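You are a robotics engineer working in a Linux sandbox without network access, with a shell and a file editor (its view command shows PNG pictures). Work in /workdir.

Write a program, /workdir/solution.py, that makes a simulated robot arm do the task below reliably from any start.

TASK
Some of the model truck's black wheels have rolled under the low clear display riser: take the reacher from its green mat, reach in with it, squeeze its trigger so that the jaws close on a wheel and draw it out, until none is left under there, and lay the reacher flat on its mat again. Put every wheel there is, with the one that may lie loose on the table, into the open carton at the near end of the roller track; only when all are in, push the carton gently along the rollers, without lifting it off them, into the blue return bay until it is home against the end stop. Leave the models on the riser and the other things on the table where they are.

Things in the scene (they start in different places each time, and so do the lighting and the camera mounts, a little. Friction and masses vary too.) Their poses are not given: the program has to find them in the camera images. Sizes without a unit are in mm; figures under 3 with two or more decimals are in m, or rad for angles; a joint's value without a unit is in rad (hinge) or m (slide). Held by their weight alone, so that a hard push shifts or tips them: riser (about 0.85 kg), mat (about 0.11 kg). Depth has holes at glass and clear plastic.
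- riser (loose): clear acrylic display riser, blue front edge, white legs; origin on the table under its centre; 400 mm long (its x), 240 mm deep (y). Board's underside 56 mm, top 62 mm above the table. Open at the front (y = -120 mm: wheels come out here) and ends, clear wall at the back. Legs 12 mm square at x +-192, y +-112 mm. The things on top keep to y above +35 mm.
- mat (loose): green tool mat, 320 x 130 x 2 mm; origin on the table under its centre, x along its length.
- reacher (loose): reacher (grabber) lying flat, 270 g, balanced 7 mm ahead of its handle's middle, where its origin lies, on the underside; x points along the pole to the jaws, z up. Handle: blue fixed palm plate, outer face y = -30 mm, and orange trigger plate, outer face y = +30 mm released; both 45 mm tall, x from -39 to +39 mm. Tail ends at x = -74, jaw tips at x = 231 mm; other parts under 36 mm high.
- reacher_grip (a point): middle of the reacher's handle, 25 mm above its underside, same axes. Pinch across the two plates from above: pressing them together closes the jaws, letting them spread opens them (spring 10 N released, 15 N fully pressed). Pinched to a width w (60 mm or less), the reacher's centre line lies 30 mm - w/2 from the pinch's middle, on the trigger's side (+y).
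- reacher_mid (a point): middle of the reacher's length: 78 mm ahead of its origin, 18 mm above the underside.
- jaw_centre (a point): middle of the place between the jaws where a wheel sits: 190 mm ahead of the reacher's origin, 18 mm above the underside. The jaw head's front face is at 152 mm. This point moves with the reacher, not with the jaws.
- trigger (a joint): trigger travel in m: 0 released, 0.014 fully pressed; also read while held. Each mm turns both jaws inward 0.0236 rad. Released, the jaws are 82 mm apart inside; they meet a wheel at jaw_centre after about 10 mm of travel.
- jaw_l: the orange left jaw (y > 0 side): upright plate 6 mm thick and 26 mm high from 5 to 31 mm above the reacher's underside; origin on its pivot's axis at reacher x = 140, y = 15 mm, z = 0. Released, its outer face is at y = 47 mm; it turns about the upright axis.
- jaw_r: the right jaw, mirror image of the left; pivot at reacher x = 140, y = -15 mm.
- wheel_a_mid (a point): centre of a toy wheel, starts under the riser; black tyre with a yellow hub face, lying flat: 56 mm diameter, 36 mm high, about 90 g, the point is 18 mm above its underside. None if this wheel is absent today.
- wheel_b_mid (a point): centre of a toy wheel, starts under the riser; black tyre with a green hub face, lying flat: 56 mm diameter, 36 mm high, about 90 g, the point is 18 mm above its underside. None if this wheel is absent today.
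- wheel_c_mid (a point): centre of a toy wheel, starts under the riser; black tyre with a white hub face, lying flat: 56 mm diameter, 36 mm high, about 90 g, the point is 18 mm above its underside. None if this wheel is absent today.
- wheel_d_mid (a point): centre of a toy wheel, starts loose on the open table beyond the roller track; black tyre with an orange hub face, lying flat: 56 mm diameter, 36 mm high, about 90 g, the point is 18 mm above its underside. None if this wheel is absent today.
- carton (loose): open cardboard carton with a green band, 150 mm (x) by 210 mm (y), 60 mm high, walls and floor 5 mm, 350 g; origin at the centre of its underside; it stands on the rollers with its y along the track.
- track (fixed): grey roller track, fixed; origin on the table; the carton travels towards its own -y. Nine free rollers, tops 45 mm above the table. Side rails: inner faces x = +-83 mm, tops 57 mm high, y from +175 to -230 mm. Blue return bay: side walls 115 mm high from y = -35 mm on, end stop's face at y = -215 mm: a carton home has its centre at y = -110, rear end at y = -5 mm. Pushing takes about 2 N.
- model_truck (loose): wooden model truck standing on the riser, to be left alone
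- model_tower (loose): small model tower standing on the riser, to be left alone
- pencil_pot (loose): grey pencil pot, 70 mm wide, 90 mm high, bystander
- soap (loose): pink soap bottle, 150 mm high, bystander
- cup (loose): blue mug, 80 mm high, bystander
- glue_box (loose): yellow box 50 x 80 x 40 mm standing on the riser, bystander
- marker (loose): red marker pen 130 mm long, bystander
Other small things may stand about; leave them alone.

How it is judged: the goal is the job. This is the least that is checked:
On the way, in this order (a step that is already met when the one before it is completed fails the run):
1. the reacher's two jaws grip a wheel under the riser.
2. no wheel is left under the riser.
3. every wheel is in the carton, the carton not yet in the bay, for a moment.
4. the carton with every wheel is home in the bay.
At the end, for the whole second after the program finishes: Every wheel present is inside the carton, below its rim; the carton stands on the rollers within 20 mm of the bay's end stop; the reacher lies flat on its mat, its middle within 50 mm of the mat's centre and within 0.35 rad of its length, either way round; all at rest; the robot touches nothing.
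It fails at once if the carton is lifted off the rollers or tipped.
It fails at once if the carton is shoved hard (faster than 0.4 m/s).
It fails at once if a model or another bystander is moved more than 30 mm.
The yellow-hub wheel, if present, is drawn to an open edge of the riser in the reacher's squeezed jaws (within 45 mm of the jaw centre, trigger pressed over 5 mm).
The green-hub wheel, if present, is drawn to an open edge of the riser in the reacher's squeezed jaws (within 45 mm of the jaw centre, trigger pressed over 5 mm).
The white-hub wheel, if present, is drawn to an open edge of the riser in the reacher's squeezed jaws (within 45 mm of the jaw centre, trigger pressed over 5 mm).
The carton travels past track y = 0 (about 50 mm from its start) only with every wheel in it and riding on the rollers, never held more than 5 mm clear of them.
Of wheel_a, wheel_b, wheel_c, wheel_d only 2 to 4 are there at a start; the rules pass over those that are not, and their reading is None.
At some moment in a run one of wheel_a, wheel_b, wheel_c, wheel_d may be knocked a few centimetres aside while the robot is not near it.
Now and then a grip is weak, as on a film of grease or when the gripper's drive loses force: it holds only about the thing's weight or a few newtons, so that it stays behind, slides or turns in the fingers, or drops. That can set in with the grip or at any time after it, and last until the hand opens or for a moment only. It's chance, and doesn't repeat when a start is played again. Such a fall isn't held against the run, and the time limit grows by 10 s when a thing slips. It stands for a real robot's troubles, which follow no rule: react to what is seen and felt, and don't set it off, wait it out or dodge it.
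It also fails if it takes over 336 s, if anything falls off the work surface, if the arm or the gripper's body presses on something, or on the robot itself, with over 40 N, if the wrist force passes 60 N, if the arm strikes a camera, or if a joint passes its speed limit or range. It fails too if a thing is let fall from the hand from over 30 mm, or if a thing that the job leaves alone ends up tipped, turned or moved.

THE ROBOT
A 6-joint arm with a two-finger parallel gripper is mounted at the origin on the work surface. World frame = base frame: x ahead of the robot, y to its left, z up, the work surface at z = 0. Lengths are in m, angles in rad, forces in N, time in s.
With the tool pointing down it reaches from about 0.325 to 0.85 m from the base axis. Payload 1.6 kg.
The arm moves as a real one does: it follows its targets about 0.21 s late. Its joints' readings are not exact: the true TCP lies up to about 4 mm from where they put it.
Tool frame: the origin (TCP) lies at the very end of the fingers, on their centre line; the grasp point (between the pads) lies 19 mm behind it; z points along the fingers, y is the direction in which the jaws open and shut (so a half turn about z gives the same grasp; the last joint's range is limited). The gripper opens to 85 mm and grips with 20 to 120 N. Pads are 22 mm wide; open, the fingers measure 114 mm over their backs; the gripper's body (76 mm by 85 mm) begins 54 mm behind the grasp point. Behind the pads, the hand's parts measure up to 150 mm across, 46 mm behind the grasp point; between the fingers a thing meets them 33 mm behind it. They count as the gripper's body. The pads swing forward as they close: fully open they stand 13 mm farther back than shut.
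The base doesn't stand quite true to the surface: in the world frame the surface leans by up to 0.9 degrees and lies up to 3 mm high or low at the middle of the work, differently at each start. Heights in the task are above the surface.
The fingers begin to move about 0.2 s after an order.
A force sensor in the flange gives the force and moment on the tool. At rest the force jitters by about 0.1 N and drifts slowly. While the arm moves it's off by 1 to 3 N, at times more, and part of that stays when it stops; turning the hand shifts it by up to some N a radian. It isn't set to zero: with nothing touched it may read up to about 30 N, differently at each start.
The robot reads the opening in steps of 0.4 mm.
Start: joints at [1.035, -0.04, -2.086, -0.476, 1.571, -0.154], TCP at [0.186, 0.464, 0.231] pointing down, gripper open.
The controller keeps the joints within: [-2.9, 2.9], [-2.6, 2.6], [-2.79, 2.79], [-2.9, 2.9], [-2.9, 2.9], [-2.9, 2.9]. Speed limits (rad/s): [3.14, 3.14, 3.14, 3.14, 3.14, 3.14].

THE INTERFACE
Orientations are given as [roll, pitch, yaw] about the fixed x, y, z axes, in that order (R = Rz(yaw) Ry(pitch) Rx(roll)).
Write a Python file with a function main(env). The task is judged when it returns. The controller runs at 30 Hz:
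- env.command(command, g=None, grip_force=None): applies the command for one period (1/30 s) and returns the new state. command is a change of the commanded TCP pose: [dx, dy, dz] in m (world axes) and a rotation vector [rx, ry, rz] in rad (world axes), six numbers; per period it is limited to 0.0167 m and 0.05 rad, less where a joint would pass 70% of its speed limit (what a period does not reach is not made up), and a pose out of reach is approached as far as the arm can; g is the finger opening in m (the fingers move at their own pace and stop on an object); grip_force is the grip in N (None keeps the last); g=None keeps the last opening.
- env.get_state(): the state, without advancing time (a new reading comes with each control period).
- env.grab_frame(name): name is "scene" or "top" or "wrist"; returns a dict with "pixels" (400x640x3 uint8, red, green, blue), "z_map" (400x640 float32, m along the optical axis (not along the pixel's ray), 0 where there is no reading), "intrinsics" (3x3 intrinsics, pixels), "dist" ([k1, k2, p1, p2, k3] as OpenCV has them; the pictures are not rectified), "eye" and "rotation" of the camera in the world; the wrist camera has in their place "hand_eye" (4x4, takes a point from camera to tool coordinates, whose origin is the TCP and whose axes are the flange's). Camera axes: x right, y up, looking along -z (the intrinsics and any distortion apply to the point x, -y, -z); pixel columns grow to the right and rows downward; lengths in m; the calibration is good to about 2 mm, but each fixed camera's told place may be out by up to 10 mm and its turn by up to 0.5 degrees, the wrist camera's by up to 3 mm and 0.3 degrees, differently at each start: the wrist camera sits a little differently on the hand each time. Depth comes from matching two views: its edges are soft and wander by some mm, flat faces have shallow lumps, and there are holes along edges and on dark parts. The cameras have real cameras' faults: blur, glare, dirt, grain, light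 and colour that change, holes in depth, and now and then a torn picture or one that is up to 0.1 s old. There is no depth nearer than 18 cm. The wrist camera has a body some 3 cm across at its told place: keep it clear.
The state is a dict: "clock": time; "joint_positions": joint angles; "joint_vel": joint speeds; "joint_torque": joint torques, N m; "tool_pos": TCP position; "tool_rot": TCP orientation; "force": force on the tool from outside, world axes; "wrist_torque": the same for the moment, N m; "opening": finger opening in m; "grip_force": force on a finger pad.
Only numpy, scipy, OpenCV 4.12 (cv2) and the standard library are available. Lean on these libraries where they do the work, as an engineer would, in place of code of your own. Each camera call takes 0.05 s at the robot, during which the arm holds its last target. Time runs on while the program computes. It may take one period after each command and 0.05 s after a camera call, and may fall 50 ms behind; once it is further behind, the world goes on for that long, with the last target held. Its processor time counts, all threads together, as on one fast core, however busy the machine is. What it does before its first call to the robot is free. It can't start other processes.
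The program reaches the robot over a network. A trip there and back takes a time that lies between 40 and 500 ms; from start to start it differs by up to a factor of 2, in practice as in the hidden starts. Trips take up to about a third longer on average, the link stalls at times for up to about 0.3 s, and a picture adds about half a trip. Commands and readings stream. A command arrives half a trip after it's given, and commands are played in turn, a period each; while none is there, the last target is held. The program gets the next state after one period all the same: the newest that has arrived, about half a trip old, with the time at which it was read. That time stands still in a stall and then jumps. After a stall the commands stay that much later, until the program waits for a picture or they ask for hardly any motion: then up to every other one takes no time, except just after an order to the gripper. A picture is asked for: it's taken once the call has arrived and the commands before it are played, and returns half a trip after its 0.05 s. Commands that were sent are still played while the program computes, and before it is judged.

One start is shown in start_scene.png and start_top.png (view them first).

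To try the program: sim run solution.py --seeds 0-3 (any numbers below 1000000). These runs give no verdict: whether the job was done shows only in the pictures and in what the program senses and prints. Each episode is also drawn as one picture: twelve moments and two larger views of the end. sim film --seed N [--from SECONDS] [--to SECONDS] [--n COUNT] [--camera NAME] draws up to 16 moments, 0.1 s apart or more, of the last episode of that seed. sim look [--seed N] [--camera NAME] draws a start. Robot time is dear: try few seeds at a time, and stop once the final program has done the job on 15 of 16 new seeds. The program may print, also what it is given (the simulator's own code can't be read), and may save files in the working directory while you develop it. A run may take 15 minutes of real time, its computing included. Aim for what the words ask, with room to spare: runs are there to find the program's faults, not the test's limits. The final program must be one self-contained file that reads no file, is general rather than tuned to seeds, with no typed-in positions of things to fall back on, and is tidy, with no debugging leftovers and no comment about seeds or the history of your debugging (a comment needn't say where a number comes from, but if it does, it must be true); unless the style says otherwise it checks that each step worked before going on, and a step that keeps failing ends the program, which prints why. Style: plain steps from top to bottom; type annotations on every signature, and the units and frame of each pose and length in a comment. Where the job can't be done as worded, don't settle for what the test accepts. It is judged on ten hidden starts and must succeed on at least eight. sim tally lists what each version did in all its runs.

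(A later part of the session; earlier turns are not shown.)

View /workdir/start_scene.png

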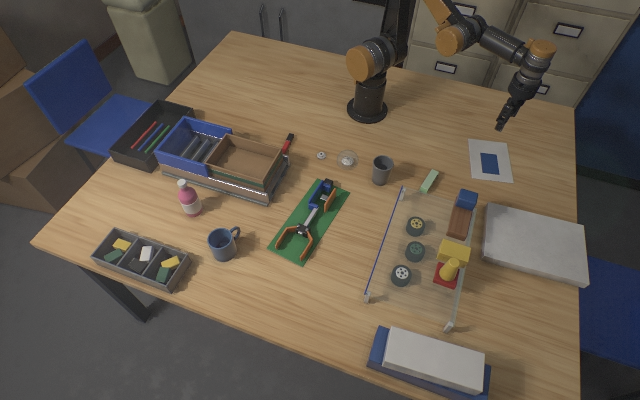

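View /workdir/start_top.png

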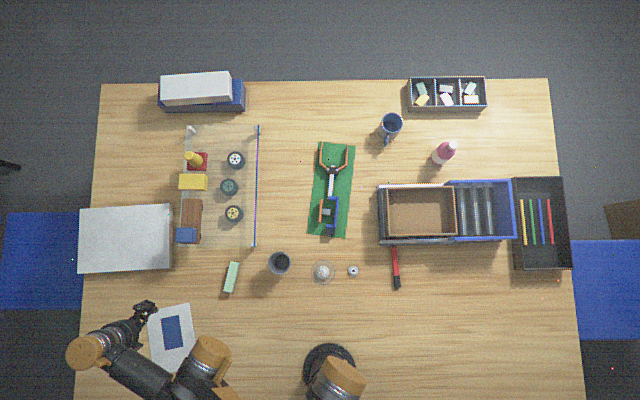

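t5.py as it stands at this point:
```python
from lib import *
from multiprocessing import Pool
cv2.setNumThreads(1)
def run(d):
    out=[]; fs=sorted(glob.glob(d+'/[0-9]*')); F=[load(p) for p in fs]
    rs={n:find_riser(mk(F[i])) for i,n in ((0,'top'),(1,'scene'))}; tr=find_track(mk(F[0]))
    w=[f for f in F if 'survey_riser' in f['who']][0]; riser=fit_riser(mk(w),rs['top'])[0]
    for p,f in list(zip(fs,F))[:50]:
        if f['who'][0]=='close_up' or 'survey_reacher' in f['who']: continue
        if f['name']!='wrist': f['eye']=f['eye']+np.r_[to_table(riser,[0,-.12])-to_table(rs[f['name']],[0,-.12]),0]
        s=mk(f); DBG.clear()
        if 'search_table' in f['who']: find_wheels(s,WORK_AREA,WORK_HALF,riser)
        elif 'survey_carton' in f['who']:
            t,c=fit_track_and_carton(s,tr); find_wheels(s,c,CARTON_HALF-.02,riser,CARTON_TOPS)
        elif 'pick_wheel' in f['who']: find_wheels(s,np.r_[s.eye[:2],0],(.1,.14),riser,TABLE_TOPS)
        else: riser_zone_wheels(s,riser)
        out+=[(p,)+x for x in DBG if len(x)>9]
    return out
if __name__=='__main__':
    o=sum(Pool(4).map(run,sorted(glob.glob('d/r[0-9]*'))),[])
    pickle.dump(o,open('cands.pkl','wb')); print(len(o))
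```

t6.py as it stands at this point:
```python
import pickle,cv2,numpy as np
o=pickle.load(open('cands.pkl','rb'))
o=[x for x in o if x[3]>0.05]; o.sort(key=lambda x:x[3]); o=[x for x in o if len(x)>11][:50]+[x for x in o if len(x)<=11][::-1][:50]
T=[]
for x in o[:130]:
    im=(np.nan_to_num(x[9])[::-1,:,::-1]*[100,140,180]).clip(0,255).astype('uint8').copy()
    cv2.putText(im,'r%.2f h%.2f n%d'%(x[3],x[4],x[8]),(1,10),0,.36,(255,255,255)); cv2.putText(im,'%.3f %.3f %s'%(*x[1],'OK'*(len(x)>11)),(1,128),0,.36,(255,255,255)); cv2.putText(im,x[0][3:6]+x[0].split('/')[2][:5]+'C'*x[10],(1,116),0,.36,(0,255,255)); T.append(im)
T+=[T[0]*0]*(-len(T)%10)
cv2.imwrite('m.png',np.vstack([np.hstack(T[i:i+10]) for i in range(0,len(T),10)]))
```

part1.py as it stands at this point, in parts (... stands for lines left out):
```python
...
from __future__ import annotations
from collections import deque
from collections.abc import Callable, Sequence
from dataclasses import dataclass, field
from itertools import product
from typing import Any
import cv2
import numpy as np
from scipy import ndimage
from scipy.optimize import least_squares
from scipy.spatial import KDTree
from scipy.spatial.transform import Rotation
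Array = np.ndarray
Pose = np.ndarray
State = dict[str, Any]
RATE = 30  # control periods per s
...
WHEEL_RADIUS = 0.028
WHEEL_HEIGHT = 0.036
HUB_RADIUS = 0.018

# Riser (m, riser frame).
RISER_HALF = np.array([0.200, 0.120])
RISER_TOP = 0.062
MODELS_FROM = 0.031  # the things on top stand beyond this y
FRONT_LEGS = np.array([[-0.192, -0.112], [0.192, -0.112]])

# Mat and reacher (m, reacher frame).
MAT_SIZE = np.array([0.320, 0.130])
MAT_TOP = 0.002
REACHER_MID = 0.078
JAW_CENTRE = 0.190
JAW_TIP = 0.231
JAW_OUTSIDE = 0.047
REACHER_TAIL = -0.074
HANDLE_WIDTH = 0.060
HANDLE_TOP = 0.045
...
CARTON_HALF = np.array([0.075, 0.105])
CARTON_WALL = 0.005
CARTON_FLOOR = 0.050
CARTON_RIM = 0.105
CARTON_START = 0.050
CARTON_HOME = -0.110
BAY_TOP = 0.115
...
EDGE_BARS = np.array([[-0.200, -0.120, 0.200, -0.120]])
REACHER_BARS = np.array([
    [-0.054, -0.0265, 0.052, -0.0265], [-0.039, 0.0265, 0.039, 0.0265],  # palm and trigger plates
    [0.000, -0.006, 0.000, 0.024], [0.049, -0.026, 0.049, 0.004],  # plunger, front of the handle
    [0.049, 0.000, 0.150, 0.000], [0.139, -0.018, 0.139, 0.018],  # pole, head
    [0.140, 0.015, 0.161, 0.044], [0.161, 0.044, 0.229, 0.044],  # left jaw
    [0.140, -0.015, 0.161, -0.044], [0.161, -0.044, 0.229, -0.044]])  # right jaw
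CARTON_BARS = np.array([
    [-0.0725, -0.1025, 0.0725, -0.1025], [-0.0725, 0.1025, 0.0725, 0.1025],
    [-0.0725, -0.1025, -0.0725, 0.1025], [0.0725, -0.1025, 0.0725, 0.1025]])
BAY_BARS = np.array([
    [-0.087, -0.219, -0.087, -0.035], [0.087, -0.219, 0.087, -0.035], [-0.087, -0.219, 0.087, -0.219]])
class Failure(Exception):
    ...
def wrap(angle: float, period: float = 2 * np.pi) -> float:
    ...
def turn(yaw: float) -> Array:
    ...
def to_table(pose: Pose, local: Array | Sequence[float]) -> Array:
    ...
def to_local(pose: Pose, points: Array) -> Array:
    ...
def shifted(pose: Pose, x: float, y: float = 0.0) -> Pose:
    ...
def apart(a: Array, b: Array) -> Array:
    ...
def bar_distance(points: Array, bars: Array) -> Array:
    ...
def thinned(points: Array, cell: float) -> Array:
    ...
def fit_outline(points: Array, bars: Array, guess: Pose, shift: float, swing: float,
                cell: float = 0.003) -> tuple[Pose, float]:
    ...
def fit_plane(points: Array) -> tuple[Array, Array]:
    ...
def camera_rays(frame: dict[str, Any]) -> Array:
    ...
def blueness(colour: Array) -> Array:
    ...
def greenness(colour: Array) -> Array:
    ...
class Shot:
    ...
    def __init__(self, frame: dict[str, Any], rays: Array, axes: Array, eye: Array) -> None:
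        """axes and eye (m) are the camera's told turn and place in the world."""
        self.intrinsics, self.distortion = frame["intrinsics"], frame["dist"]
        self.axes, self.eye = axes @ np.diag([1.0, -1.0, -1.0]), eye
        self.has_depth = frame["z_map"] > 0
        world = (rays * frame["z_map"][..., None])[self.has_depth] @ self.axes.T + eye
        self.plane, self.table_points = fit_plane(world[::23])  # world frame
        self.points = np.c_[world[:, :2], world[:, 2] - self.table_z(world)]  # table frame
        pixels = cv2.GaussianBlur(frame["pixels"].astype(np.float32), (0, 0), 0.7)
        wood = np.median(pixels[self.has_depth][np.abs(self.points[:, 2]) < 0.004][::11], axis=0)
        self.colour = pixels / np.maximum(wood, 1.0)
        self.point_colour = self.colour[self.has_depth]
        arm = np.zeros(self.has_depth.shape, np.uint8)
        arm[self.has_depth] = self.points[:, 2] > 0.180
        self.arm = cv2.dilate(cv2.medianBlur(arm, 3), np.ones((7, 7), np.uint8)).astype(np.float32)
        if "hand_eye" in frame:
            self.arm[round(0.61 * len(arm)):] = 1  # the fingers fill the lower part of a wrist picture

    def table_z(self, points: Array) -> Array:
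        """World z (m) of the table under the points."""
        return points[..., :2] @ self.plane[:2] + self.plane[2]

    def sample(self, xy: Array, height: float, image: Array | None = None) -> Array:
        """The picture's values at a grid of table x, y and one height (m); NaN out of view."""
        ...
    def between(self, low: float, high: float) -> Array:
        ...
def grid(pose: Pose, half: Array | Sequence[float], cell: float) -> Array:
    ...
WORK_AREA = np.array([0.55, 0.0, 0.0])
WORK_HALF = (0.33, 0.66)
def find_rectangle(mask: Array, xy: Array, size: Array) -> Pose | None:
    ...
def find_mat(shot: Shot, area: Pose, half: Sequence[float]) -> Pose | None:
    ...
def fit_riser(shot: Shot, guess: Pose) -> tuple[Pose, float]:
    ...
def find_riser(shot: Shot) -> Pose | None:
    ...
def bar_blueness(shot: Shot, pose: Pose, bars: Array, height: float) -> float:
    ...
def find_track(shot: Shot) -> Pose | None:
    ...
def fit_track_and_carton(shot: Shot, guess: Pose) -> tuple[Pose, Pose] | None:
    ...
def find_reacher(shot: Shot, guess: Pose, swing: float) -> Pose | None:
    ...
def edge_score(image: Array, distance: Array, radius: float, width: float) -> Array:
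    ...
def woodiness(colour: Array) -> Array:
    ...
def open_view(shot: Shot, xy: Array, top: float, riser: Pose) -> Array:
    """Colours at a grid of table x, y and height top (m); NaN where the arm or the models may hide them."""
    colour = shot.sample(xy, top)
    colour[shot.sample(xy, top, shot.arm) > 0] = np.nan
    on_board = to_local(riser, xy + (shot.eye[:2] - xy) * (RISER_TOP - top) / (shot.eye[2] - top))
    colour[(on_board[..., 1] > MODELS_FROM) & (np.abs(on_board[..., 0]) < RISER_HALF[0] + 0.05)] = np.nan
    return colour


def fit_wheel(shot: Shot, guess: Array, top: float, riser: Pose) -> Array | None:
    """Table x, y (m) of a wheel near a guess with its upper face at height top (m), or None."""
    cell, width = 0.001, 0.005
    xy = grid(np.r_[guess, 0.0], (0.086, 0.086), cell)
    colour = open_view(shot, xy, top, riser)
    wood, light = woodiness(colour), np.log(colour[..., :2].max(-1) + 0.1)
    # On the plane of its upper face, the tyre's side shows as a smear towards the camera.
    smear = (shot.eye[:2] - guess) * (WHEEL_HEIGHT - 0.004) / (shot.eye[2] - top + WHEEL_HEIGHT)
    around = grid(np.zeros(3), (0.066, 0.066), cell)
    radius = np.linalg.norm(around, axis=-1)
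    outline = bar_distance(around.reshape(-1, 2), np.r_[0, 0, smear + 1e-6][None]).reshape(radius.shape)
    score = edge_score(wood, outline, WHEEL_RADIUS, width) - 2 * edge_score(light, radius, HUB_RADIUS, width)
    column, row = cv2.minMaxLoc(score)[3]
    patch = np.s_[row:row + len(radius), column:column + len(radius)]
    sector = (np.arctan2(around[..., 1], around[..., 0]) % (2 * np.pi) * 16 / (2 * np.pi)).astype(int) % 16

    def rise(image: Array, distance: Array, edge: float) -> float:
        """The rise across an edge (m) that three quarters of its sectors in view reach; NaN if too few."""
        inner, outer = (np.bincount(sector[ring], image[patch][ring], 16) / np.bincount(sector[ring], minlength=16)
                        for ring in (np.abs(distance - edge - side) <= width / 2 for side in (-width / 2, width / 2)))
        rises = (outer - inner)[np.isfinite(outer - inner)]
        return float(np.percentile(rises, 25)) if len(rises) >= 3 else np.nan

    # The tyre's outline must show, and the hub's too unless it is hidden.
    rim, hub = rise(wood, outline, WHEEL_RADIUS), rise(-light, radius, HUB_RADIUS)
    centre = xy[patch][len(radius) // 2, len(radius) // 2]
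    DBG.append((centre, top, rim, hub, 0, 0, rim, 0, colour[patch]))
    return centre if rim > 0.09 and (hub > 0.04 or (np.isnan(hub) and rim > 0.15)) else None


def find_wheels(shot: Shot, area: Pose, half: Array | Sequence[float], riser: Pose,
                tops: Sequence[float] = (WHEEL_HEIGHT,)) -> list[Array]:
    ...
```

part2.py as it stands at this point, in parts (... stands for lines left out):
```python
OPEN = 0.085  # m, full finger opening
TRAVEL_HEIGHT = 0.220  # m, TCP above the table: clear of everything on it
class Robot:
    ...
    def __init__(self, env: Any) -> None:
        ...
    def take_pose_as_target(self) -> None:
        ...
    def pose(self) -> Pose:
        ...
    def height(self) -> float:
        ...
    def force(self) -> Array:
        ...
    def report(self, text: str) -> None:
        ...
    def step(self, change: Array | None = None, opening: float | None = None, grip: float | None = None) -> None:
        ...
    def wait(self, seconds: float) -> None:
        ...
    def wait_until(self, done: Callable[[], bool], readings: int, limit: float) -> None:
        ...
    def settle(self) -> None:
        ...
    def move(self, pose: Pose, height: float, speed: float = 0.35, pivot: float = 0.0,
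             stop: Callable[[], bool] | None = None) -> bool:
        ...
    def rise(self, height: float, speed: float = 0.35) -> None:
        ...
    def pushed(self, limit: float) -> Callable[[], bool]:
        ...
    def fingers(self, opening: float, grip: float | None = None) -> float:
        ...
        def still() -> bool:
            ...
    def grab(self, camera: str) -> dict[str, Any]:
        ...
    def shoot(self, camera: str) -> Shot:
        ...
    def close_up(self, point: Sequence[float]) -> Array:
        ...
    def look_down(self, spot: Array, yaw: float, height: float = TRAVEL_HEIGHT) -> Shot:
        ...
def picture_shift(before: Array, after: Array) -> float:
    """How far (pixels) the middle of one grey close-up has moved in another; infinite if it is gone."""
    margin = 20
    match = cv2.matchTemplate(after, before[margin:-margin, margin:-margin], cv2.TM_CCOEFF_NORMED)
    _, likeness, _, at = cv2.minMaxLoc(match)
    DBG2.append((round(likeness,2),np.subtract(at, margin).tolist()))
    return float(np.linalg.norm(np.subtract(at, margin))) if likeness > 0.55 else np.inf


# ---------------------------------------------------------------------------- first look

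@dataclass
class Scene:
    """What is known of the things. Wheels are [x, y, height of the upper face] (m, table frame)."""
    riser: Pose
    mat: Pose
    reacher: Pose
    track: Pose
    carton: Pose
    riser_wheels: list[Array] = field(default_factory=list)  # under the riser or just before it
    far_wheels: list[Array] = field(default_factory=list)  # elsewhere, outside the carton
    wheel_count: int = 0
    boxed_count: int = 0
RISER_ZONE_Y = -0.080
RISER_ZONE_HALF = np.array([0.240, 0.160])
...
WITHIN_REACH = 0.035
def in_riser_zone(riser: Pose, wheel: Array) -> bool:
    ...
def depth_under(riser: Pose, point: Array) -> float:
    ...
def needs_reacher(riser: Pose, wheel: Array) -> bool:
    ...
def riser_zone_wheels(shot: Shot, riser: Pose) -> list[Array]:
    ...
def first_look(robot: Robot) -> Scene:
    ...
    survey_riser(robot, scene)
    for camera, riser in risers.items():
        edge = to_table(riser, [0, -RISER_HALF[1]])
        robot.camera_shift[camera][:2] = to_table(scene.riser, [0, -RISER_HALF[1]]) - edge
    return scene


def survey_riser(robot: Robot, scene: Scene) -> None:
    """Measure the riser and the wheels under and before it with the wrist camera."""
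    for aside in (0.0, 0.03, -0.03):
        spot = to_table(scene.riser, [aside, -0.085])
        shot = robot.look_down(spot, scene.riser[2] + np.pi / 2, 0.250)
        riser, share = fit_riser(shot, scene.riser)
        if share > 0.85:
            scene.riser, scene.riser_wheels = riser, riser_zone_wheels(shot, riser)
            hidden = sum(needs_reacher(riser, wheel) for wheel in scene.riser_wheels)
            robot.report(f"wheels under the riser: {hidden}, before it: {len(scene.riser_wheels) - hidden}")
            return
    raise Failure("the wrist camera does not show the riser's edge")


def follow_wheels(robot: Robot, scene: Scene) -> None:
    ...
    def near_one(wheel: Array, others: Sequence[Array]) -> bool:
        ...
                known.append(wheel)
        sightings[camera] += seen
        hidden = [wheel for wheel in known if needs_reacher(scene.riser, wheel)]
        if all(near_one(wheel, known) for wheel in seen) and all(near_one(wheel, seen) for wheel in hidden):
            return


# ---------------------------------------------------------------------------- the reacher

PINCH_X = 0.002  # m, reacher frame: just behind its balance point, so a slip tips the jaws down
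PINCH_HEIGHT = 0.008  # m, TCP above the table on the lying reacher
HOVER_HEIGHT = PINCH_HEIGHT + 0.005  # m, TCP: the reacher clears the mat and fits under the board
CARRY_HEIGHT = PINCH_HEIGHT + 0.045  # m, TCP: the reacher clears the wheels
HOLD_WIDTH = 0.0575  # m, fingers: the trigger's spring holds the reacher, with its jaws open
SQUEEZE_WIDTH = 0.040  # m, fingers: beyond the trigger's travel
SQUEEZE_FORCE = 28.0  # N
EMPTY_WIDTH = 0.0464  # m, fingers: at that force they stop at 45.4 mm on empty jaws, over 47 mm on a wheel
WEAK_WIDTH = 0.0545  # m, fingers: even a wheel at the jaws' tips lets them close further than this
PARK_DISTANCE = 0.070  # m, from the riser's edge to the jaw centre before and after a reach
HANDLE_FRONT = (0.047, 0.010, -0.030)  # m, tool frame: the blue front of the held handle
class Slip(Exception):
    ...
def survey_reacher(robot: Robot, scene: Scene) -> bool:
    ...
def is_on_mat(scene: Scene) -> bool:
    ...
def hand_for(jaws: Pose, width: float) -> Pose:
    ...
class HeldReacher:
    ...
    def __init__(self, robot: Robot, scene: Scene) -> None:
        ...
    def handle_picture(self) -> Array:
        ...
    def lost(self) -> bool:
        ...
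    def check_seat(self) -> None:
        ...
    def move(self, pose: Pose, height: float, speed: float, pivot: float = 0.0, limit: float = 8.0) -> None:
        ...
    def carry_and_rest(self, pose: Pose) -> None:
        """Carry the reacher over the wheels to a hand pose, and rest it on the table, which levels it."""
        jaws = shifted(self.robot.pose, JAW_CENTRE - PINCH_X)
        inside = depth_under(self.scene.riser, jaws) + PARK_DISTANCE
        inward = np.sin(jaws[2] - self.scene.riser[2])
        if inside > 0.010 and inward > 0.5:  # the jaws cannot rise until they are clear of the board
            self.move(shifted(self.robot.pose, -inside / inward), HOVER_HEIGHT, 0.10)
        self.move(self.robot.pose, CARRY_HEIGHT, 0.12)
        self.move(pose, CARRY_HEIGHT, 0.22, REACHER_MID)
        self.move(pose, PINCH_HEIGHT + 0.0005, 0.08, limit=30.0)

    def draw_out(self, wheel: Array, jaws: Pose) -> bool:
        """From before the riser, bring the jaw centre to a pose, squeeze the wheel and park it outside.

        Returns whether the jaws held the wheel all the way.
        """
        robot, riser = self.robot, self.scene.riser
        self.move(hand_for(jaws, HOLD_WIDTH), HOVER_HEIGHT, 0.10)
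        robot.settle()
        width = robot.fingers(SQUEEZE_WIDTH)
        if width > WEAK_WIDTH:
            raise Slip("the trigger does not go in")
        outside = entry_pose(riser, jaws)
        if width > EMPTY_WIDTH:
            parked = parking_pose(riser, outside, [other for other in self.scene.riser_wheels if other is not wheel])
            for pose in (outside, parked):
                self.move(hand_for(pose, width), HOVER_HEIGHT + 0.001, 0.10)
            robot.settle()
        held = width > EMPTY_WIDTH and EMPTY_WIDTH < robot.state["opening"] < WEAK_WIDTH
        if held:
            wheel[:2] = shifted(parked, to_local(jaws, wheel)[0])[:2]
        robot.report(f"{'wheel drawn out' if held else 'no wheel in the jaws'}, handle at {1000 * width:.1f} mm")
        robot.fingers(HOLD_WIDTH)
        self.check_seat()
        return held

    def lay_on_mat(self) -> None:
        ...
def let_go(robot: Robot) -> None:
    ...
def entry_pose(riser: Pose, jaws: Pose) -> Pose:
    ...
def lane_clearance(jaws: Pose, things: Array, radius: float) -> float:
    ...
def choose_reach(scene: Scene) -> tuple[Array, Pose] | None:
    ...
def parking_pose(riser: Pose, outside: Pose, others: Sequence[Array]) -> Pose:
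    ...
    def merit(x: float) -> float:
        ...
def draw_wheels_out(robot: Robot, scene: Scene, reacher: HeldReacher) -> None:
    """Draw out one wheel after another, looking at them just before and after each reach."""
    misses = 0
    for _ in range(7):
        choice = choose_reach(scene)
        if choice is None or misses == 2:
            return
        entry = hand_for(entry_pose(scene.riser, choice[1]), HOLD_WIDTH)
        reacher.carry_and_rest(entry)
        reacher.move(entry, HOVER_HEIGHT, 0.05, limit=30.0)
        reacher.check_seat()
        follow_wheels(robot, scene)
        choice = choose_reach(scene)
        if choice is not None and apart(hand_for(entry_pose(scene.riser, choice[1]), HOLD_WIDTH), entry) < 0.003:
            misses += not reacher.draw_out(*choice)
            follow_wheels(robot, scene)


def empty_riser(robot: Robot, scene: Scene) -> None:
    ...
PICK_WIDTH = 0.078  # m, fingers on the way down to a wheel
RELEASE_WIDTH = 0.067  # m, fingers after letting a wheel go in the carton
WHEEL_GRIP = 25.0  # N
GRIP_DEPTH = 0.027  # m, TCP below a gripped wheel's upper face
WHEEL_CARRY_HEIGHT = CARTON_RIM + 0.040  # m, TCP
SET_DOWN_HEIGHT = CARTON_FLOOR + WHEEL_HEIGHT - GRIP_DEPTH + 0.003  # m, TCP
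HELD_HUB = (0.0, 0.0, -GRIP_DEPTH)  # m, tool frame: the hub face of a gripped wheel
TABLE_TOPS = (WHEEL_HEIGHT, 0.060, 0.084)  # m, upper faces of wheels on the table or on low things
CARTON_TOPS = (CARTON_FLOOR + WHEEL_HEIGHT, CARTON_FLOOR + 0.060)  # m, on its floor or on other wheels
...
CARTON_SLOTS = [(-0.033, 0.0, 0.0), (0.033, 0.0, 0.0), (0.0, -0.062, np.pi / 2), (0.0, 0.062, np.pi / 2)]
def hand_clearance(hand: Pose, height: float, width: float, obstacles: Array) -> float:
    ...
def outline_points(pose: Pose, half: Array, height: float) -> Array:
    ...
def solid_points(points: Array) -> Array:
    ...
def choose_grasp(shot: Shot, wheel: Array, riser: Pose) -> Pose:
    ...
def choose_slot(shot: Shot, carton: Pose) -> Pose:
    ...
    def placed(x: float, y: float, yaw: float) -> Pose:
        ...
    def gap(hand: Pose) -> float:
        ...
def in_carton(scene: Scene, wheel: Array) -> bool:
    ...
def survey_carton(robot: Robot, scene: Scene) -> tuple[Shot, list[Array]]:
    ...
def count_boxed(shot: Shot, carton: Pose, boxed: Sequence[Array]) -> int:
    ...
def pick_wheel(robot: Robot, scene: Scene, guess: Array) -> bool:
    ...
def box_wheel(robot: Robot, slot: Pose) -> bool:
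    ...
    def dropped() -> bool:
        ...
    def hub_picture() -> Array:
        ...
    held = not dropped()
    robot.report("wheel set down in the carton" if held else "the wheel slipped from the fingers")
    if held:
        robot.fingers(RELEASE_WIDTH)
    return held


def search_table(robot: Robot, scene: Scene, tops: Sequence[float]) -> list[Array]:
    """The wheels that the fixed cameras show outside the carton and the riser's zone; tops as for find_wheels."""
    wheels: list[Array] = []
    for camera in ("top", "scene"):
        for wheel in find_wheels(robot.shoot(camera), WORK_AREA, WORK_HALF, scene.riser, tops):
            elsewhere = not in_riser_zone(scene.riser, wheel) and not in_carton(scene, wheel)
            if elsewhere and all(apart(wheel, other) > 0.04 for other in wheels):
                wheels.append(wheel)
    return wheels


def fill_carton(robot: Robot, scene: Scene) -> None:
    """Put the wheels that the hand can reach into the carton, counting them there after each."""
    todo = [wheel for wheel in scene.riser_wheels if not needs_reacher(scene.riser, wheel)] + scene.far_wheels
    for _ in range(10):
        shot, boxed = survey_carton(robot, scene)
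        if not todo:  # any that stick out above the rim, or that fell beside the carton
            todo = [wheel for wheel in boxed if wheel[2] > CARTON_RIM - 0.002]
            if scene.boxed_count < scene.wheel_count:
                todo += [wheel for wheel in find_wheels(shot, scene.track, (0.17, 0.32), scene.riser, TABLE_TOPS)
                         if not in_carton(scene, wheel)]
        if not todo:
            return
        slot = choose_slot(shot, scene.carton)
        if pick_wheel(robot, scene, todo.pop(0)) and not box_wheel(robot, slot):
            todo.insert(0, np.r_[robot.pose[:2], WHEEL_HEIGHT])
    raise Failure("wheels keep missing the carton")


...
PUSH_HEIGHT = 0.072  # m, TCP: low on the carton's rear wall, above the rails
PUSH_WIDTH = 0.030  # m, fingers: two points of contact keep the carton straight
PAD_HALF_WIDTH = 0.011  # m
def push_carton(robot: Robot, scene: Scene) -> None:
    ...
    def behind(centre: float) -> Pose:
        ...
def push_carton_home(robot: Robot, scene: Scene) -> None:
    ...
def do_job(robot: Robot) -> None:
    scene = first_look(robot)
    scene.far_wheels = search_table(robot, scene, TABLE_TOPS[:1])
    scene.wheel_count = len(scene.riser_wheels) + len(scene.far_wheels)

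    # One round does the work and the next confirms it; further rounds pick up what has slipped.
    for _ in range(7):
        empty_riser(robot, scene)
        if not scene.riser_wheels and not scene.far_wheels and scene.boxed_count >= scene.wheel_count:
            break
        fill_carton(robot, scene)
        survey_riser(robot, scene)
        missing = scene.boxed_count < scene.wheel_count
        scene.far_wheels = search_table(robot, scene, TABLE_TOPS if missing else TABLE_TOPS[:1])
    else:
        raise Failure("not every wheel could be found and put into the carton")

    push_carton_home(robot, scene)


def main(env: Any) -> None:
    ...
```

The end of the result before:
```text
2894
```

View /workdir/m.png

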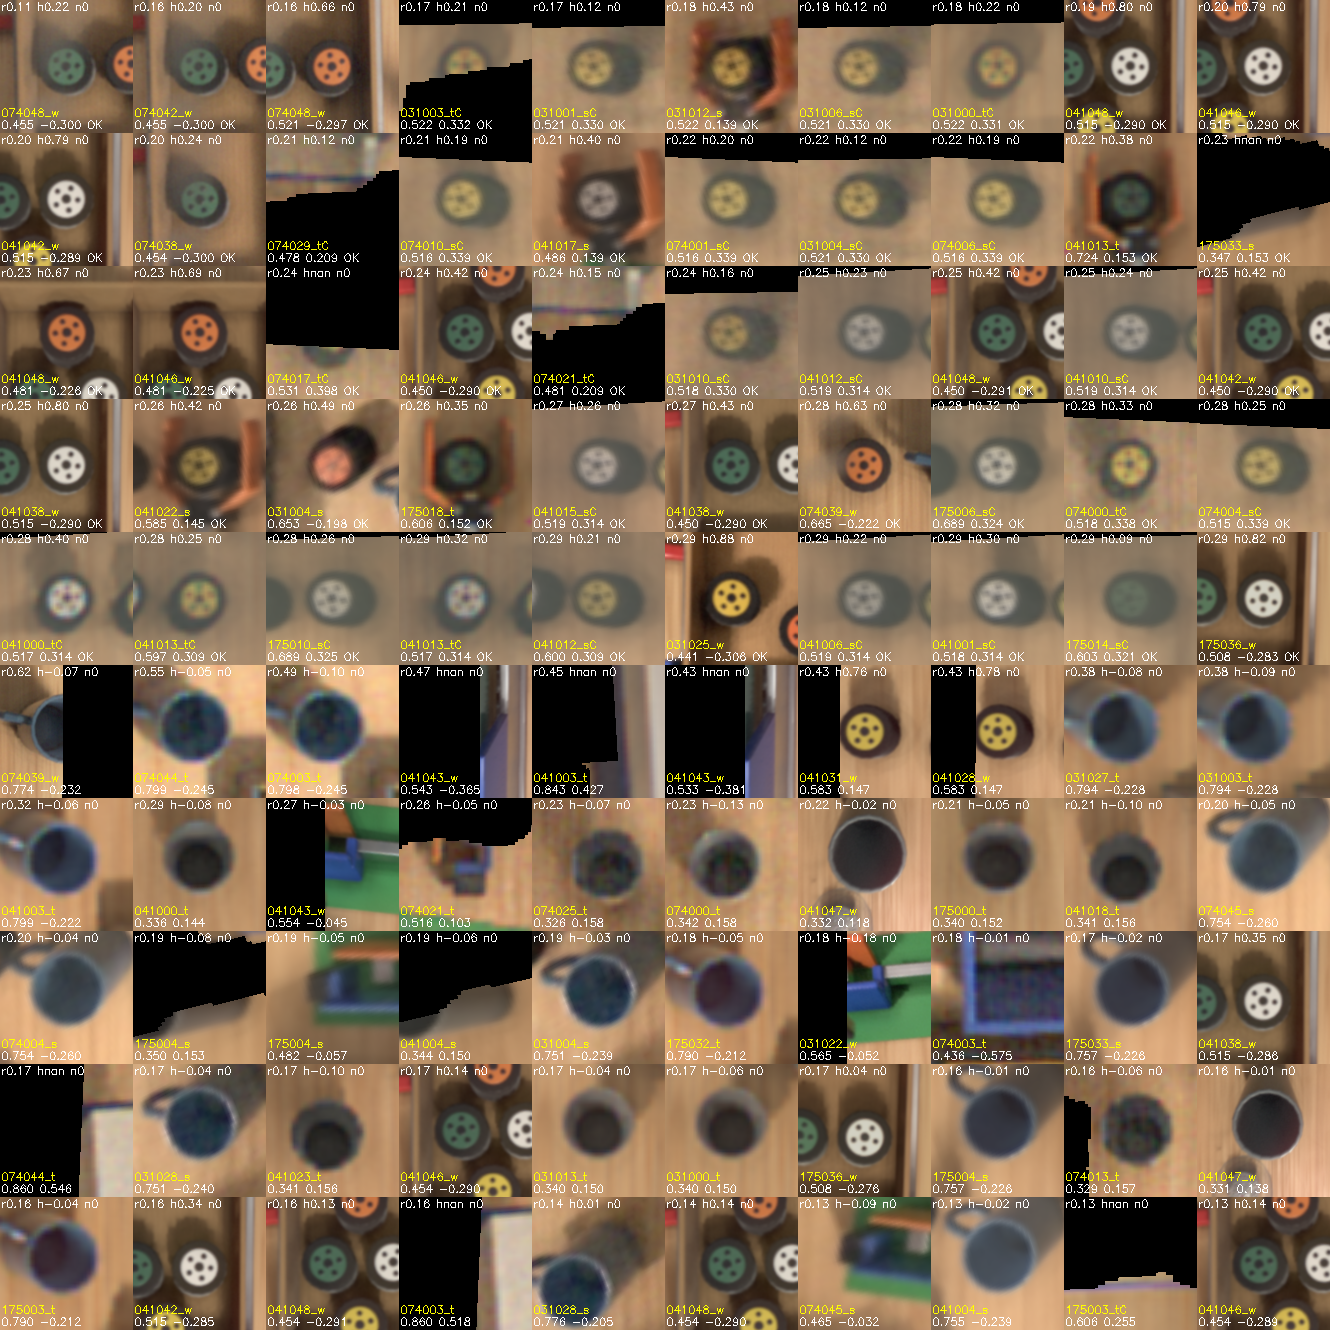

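```bash
cd /workdir; python3 - <<'E'
s=open('part1.py').read()
def rep(a,b):
    global s
    assert s.count(a)==1,(a,s.count(a)); s=s.replace(a,b)
a=s.index("        arm = np.zeros"); b=s.index("    def table_z")
s=s[:a]+'''        self.heights = np.zeros(self.has_depth.shape, np.float32)  # m, per pixel; 0 without depth
        self.heights[self.has_depth] = self.points[:, 2]
        self.heights = cv2.medianBlur(self.heights, 3)
        if "hand_eye" in frame:  # the fingers, too near for depth, fill the lower part of a wrist picture
            self.heights[round(0.61 * len(self.heights)):] = eye[2]

'''+s[b:]
a=s.index("    colour = shot.sample(xy, top)\n"); b=s.index("def fit_wheel")
s=s[:a]+'''    colour, heights = shot.sample(xy, top), shot.sample(xy, top, shot.heights)
    x, y = np.moveaxis(to_local(riser, xy), -1, 0)
    models = (heights > RISER_TOP - 0.015) & (y > MODELS_FROM) & (np.abs(x) < RISER_HALF[0])
    size = 2 * round(0.005 / float(apart(xy[0, 0], xy[0, 1]))) + 1
    colour[cv2.dilate((models | (heights > 0.180)).astype(np.uint8), np.ones((size, size), np.uint8)) > 0] = np.nan
    return colour


'''+s[b:]
rep("MODELS_FROM = 0.031","MODELS_FROM = 0.025")
rep("if len(rises) >= 3 else np.nan","if len(rises) >= needed else np.nan")
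rep("    def rise(image","    needed = 4 if to_local(riser, guess)[1] > 0 and abs(to_local(riser, guess)[0]) < RISER_HALF[0] - 0.03 else 11\n\n    def rise(image")
rep("% 16\n\n    needed","% 16\n    needed")
open('part1.py','w').write(s)
E
OMP_NUM_THREADS=1 python3 t5.py && python3 t6.py; python3 -c "
import pickle
for x in pickle.load(open('cands.pkl','rb')):
  if 'r074' in x[0] and x[1][1]>.36 and x[3]>.08: print(x[0],x[1].round(3),round(x[3],2),round(x[4],2),len(x)>11)"
```

View /workdir/m.png

```text
3169
d/r074_195_9/012_scene_025.6.pkl [0.527 0.399] 0.35 nan True
d/r074_195_9/013_top_025.9.pkl [0.532 0.399] 0.39 0.3 True
d/r074_195_9/014_scene_026.2.pkl [0.527 0.399] 0.32 0.25 True
d/r074_195_9/016_scene_030.3.pkl [0.527 0.399] 0.36 0.27 True
d/r074_195_9/017_top_030.6.pkl [0.532 0.399] 0.3 0.29 True
d/r074_195_9/018_scene_030.9.pkl [0.527 0.399] 0.37 0.26 True
```

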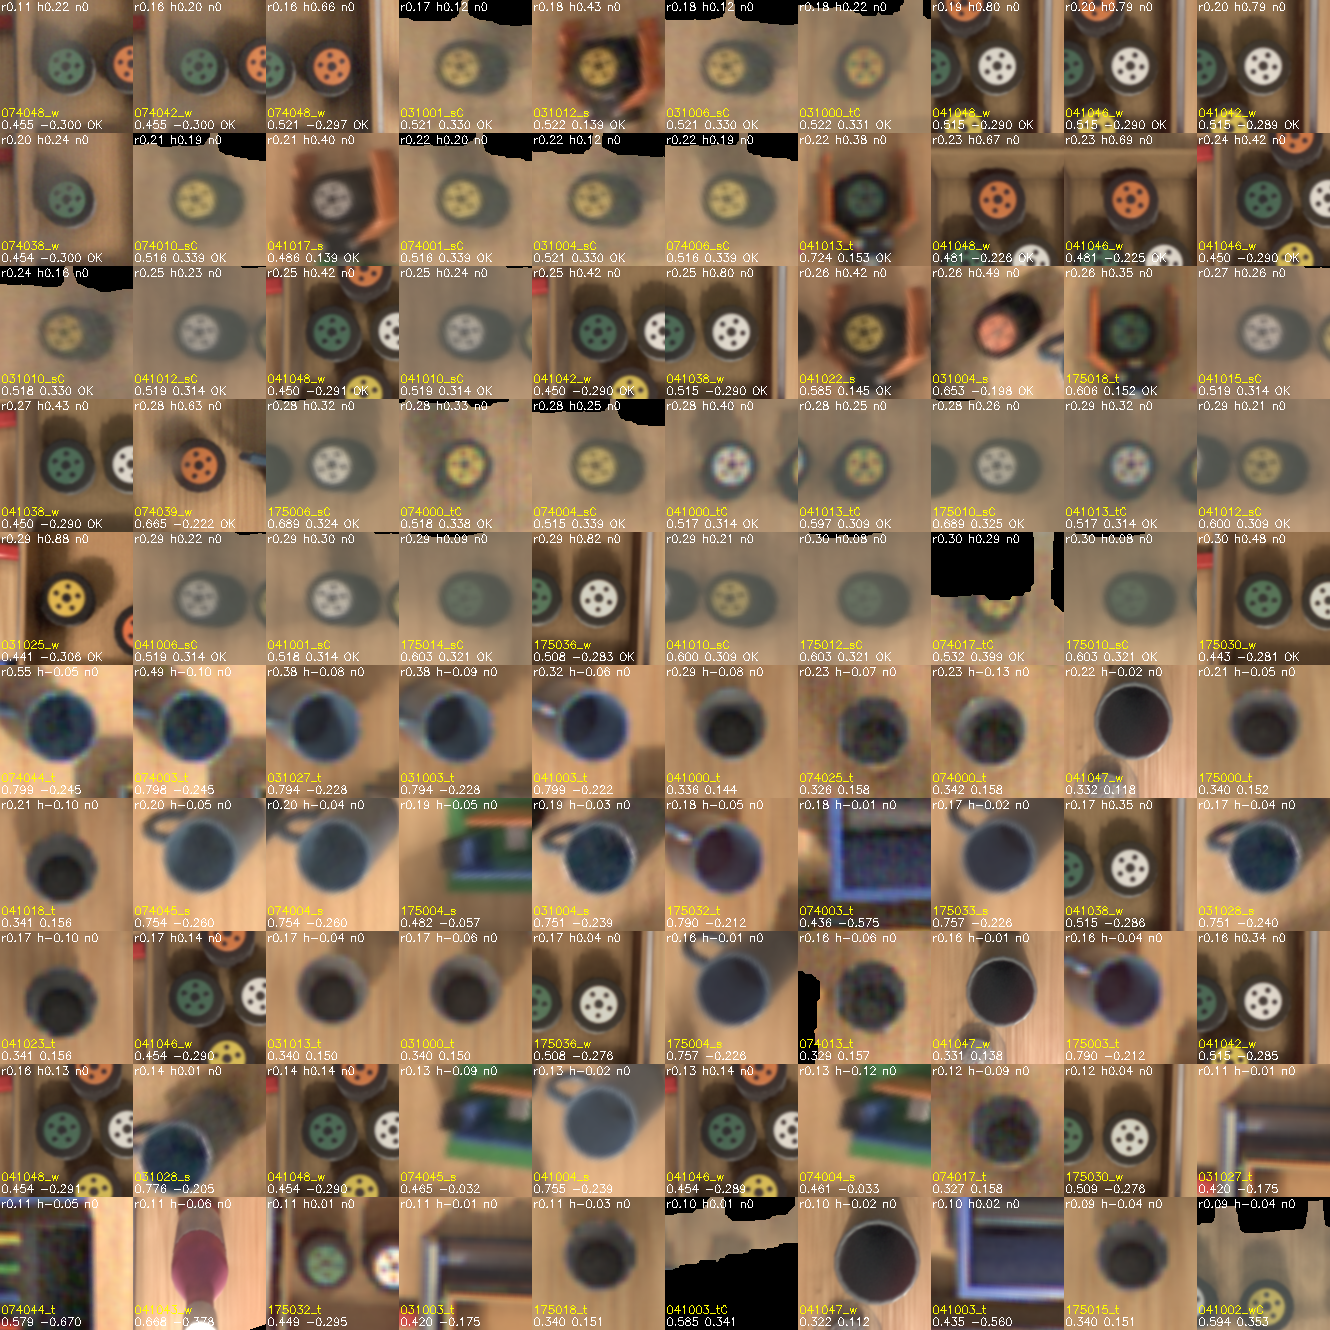

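```bash
cd /workdir; python3 - <<'E'
s=open('part2.py').read()
def rep(a,b):
    global s
    assert s.count(a)==1,(a,s.count(a)); s=s.replace(a,b)
rep("    wheel_count: int = 0\n","    sightings: list[Array] = field(default_factory=list)  # of riser wheels, by the fixed cameras\n    wheel_count: int = 0\n")
a=s.index("def survey_riser"); b=s.index("# ---------------------------------------------------------------------------- the reacher")
s=s[:a]+'''def near_one(wheel: Array, others: Sequence[Array], within: float = 0.006) -> bool:
    """Whether one of the others lies within a distance (m) of the wheel."""
    return any(apart(wheel, other) < within for other in others)


def survey_riser(robot: Robot, scene: Scene) -> None:
    """Measure the riser and the wheels under and before it with the wrist camera."""
    for aside in (0.0, 0.03, -0.03):
        shot = robot.look_down(to_table(scene.riser, [aside, -0.085]), scene.riser[2] + np.pi / 2, 0.250)
        riser, share = fit_riser(shot, scene.riser)
        if share > 0.85:
            break
    else:
        raise Failure("the wrist camera does not show the riser's edge")
    wheels = riser_zone_wheels(shot, riser)

    # A wheel that has gone from its place may lie under the models: look in from the front.
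    for old in scene.riser_wheels:
        if needs_reacher(riser, old) and not near_one(old, wheels, 0.015):
            shot = robot.look_down(to_table(riser, [to_local(riser, old)[0], -0.190]), riser[2], 0.170)
            wheels += [wheel for wheel in riser_zone_wheels(shot, riser) if not near_one(wheel, wheels, 0.035)]

    scene.riser, scene.riser_wheels, scene.sightings = riser, wheels, []
    hidden = sum(needs_reacher(riser, wheel) for wheel in wheels)
    robot.report(f"wheels under the riser: {hidden}, before it: {len(wheels) - hidden}")


def follow_wheels(robot: Robot, scene: Scene) -> list[Array]:
    """Bring the riser's wheels up to date with the fixed cameras; returns those that have vanished.

    A wheel has moved if two pictures agree on its new place; a further wheel needs both cameras.
    """
    known = scene.riser_wheels
    sightings: dict[str, list[Array]] = {"scene": [], "top": []}
    for camera, other_camera in (("scene", "top"), ("top", "scene"), ("scene", "top")):
        seen = riser_zone_wheels(robot.shoot(camera), scene.riser)
        earlier = sightings["scene"] + sightings["top"]
        for wheel in seen:
            if near_one(wheel, known) or not near_one(wheel, earlier):
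                continue
            gone = [i for i, old in enumerate(known) if apart(wheel, old) < 0.18 and not near_one(old, seen)]
            if gone:
                known[min(gone, key=lambda i: apart(wheel, known[i]))] = wheel
            elif near_one(wheel, sightings[other_camera]):
                known.append(wheel)
        sightings[camera] += seen
        hidden = [wheel for wheel in known if needs_reacher(scene.riser, wheel)]
        if all(near_one(wheel, known) for wheel in seen) and all(near_one(wheel, seen) for wheel in hidden):
            break
    fresh = sightings["scene"] + sightings["top"]
    vanished = [wheel for wheel in hidden if near_one(wheel, scene.sightings) and not near_one(wheel, fresh, 0.010)]
    scene.sightings += fresh
    return vanished


'''+s[b:]
rep('''        self.move(hand_for(jaws, HOLD_WIDTH), HOVER_HEIGHT, 0.10)
        robot.settle()
''','''        deep = depth_under(riser, jaws) > 0.120  # the handle's plates come to the board: keep them lower
        self.move(hand_for(jaws, HOLD_WIDTH), HOVER_HEIGHT - 0.0025 * deep, 0.10)
        robot.settle()
        follow_wheels(robot, self.scene)
        if not near_one(wheel, self.scene.riser_wheels, 0.015):  # closing jaws would push it further in
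            robot.report("the wheel moved while the jaws went in")
            return False
        wheel = min(self.scene.riser_wheels, key=lambda other: apart(other, wheel))
''')
rep('''        follow_wheels(robot, scene)
        choice = choose_reach(scene)
''','''        if follow_wheels(robot, scene):
            robot.report("a wheel has gone from its place: laying the reacher down to look for it")
            return
        choice = choose_reach(scene)
''')
rep('''            self.move(shifted(self.robot.pose, -inside / inward), HOVER_HEIGHT, 0.10)''','''            self.move(shifted(self.robot.pose, -inside / inward), HOVER_HEIGHT, 0.10)''')
a=s.index("def search_table"); b=s.index("def fill_carton")
s=s[:a]+'''def search_table(robot: Robot, scene: Scene, tops: Sequence[float]) -> int:
    """Note the wheels that the fixed cameras show outside the carton and the riser's zone.

    tops is as for find_wheels. Returns how many of them both cameras show.
    """
    top, side = ([wheel for wheel in find_wheels(robot.shoot(camera), WORK_AREA, WORK_HALF, scene.riser, tops)
                  if not in_riser_zone(scene.riser, wheel) and not in_carton(scene, wheel)]
                 for camera in ("top", "scene"))
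    scene.far_wheels = top + [wheel for wheel in side if not near_one(wheel, top, 0.04)]
    return len(top) + len(side) - len(scene.far_wheels)


'''+s[b:]
rep('''    scene.far_wheels = search_table(robot, scene, TABLE_TOPS[:1])
    scene.wheel_count = len(scene.riser_wheels) + len(scene.far_wheels)
''','''    scene.wheel_count = len(scene.riser_wheels) + search_table(robot, scene, TABLE_TOPS[:1])
''')
rep("scene.far_wheels = search_table(robot, scene, TABLE_TOPS if","search_table(robot, scene, TABLE_TOPS if")
open('part2.py','w').write(s)
E
cat > exp.py <<'E'
def main(env):
    robot=Robot(env); scene=first_look(robot); search_table(robot,scene,TABLE_TOPS[:1]); survey_reacher(robot,scene)
    g=scene.far_wheels[0]
    spots=[to_table(scene.track,[0.03,0.185]),to_table(scene.reacher,[0.0,0.045]),to_table(scene.track,[-0.02,0.190]),to_table(scene.reacher,[0.1,0.025])]
    for sp in spots:
        if not pick_wheel(robot,scene,g): 
            robot.shoot('top'); break
        robot.move(robot.pose,WHEEL_CARRY_HEIGHT); robot.move(np.r_[sp,0],WHEEL_CARRY_HEIGHT); robot.settle(); robot.fingers(OPEN); robot.wait(1)
        g=np.r_[sp,WHEEL_HEIGHT]
    robot.look_down(g,0,.17)
E
cat part1.py part2.py exp.py hook.py > drop.py; cat part1.py part2.py hook.py > dev.py; (sim run drop.py --seeds 2-3 > o1.txt 2>&1 &) ; sim run dev.py --seeds 6; sleep 5; cat o1.txt
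```

```text
seed 6: stopped at 151.45 s: the program stopped with an error, or used up its computing time (151.45 s, 9.57 s of it while the program computed)
  peaks (forces smoothed over 0.04 s; joint_speed as a share of its limit): {'wrist_N': 9.59, 'joint_speed': 0.49}
  printed:
    Traceback (most recent call last):
      File "/workdir/dev.py", line 1218, in main
        D=sorted([(round(min(d[2:])/.03,1),round(sum(d[2:])/.2,1),*d[0].round(2).tolist(),float(round(d[1],3))) for d in DBG if .6<min(min(d[2:])/.03,sum(d[2:])/.2)<1.5],key=lambda d:min(d[:2]))
                                                                                                                                       ~~~^^^^^^^
    ValueError: The truth value of an array with more than one element is ambiguous. Use a.any() or a.all()
    d/r074_195_12
    [  3.5 s] wheels under the riser: 2, before it: 0
    [ 26.3 s] wheel drawn out, handle at 47.3 mm
    [ 41.5 s] wheel drawn out, handle at 51.6 mm
    [ 52.4 s] wheels under the riser: 0, before it: 2
    [ 54.9 s] the reacher lies on its mat
    [ 57.4 s] wheels in the carton: 0 of 3
    [ 66.6 s] the wheel slipped from the fingers
    [ 70.3 s] wheels in the carton: 0 of 3
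    [ 84.4 s] wheel set down in the carton
    [ 87.5 s] wheels in the carton: 1 of 3
    [102.2 s] wheel set down in the carton
    [105.5 s] wheels in the carton: 2 of 3
    [117.5 s] wheel set down in the carton
    [121.6 s] wheels in the carton: 3 of 3
    [124.9 s] wheels under the riser: 0, before it: 0
    [129.4 s] the reacher lies on its mat
    [132.0 s] wheels in the carton: 3 of 3
    [151.4 s] wheels in the carton: 3 of 3
    [151.4 s] the carton is 1 mm from the end stop
    [151.4 s] done
    [(1.0, [0, 0]), (0.96, [0, 1]), (0.96, [-1, 1]), (0.97, [0, 1]), (0.97, [0, 1]), ('area', 0.0), ('area', 0.0), (0.91, [0, 0]), ('area', 0.0), (0.98, [0, 0]), ('area', 0.0), (0.95, [0, 0]), ('area', 0.0), ('area', 1.18), ('area', 2.31)]
seed 6 drawn, picture: /workdir/pics/film_13_6.png
1 run
seed 2: stopped at 21.45 s: the program stopped with an error, or used up its computing time (21.45 s, 2.6 s of it while the program computed)
  peaks (forces smoothed over 0.04 s; joint_speed as a share of its limit): {'wrist_N': 1.85, 'joint_speed': 0.35}
  printed:
    Traceback (most recent call last):
      File "/workdir/drop.py", line 1228, in main
        D=sorted([(round(min(d[2:])/.03,1),round(sum(d[2:])/.2,1),*d[0].round(2).tolist(),float(round(d[1],3))) for d in DBG if .6<min(min(d[2:])/.03,sum(d[2:])/.2)<1.5],key=lambda d:min(d[:2]))
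                                                                                                                                       ~~~^^^^^^^
    ValueError: The truth value of an array with more than one element is ambiguous. Use a.any() or a.all()
    d/r005_051_11
    [  3.3 s] wheels under the riser: 1, before it: 0
    [ 20.2 s] no wheel is where one was expected
    []
seed 3: stopped at 21.73 s: the program stopped with an error, or used up its computing time (21.73 s, 2.68 s of it while the program computed)
  peaks (forces smoothed over 0.04 s; joint_speed as a share of its limit): {'wrist_N': 2.12, 'joint_speed': 0.36}
  printed:
    Traceback (most recent call last):
      File "/workdir/drop.py", line 1228, in main
        D=sorted([(round(min(d[2:])/.03,1),round(sum(d[2:])/.2,1),*d[0].round(2).tolist(),float(round(d[1],3))) for d in DBG if .6<min(min(d[2:])/.03,sum(d[2:])/.2)<1.5],key=lambda d:min(d[:2]))
                                                                                                                                       ~~~^^^^^^^
    ValueError: The truth value of an array with more than one element is ambiguous. Use a.any() or a.all()
    d/r069_001_10
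    [  3.3 s] wheels under the riser: 3, before it: 0
    [ 20.3 s] no wheel is where one was expected
    []
seed 2 drawn, picture: /workdir/pics/film_15_2.png
seed 3 drawn, picture: /workdir/pics/film_15_3.png
2 run
```

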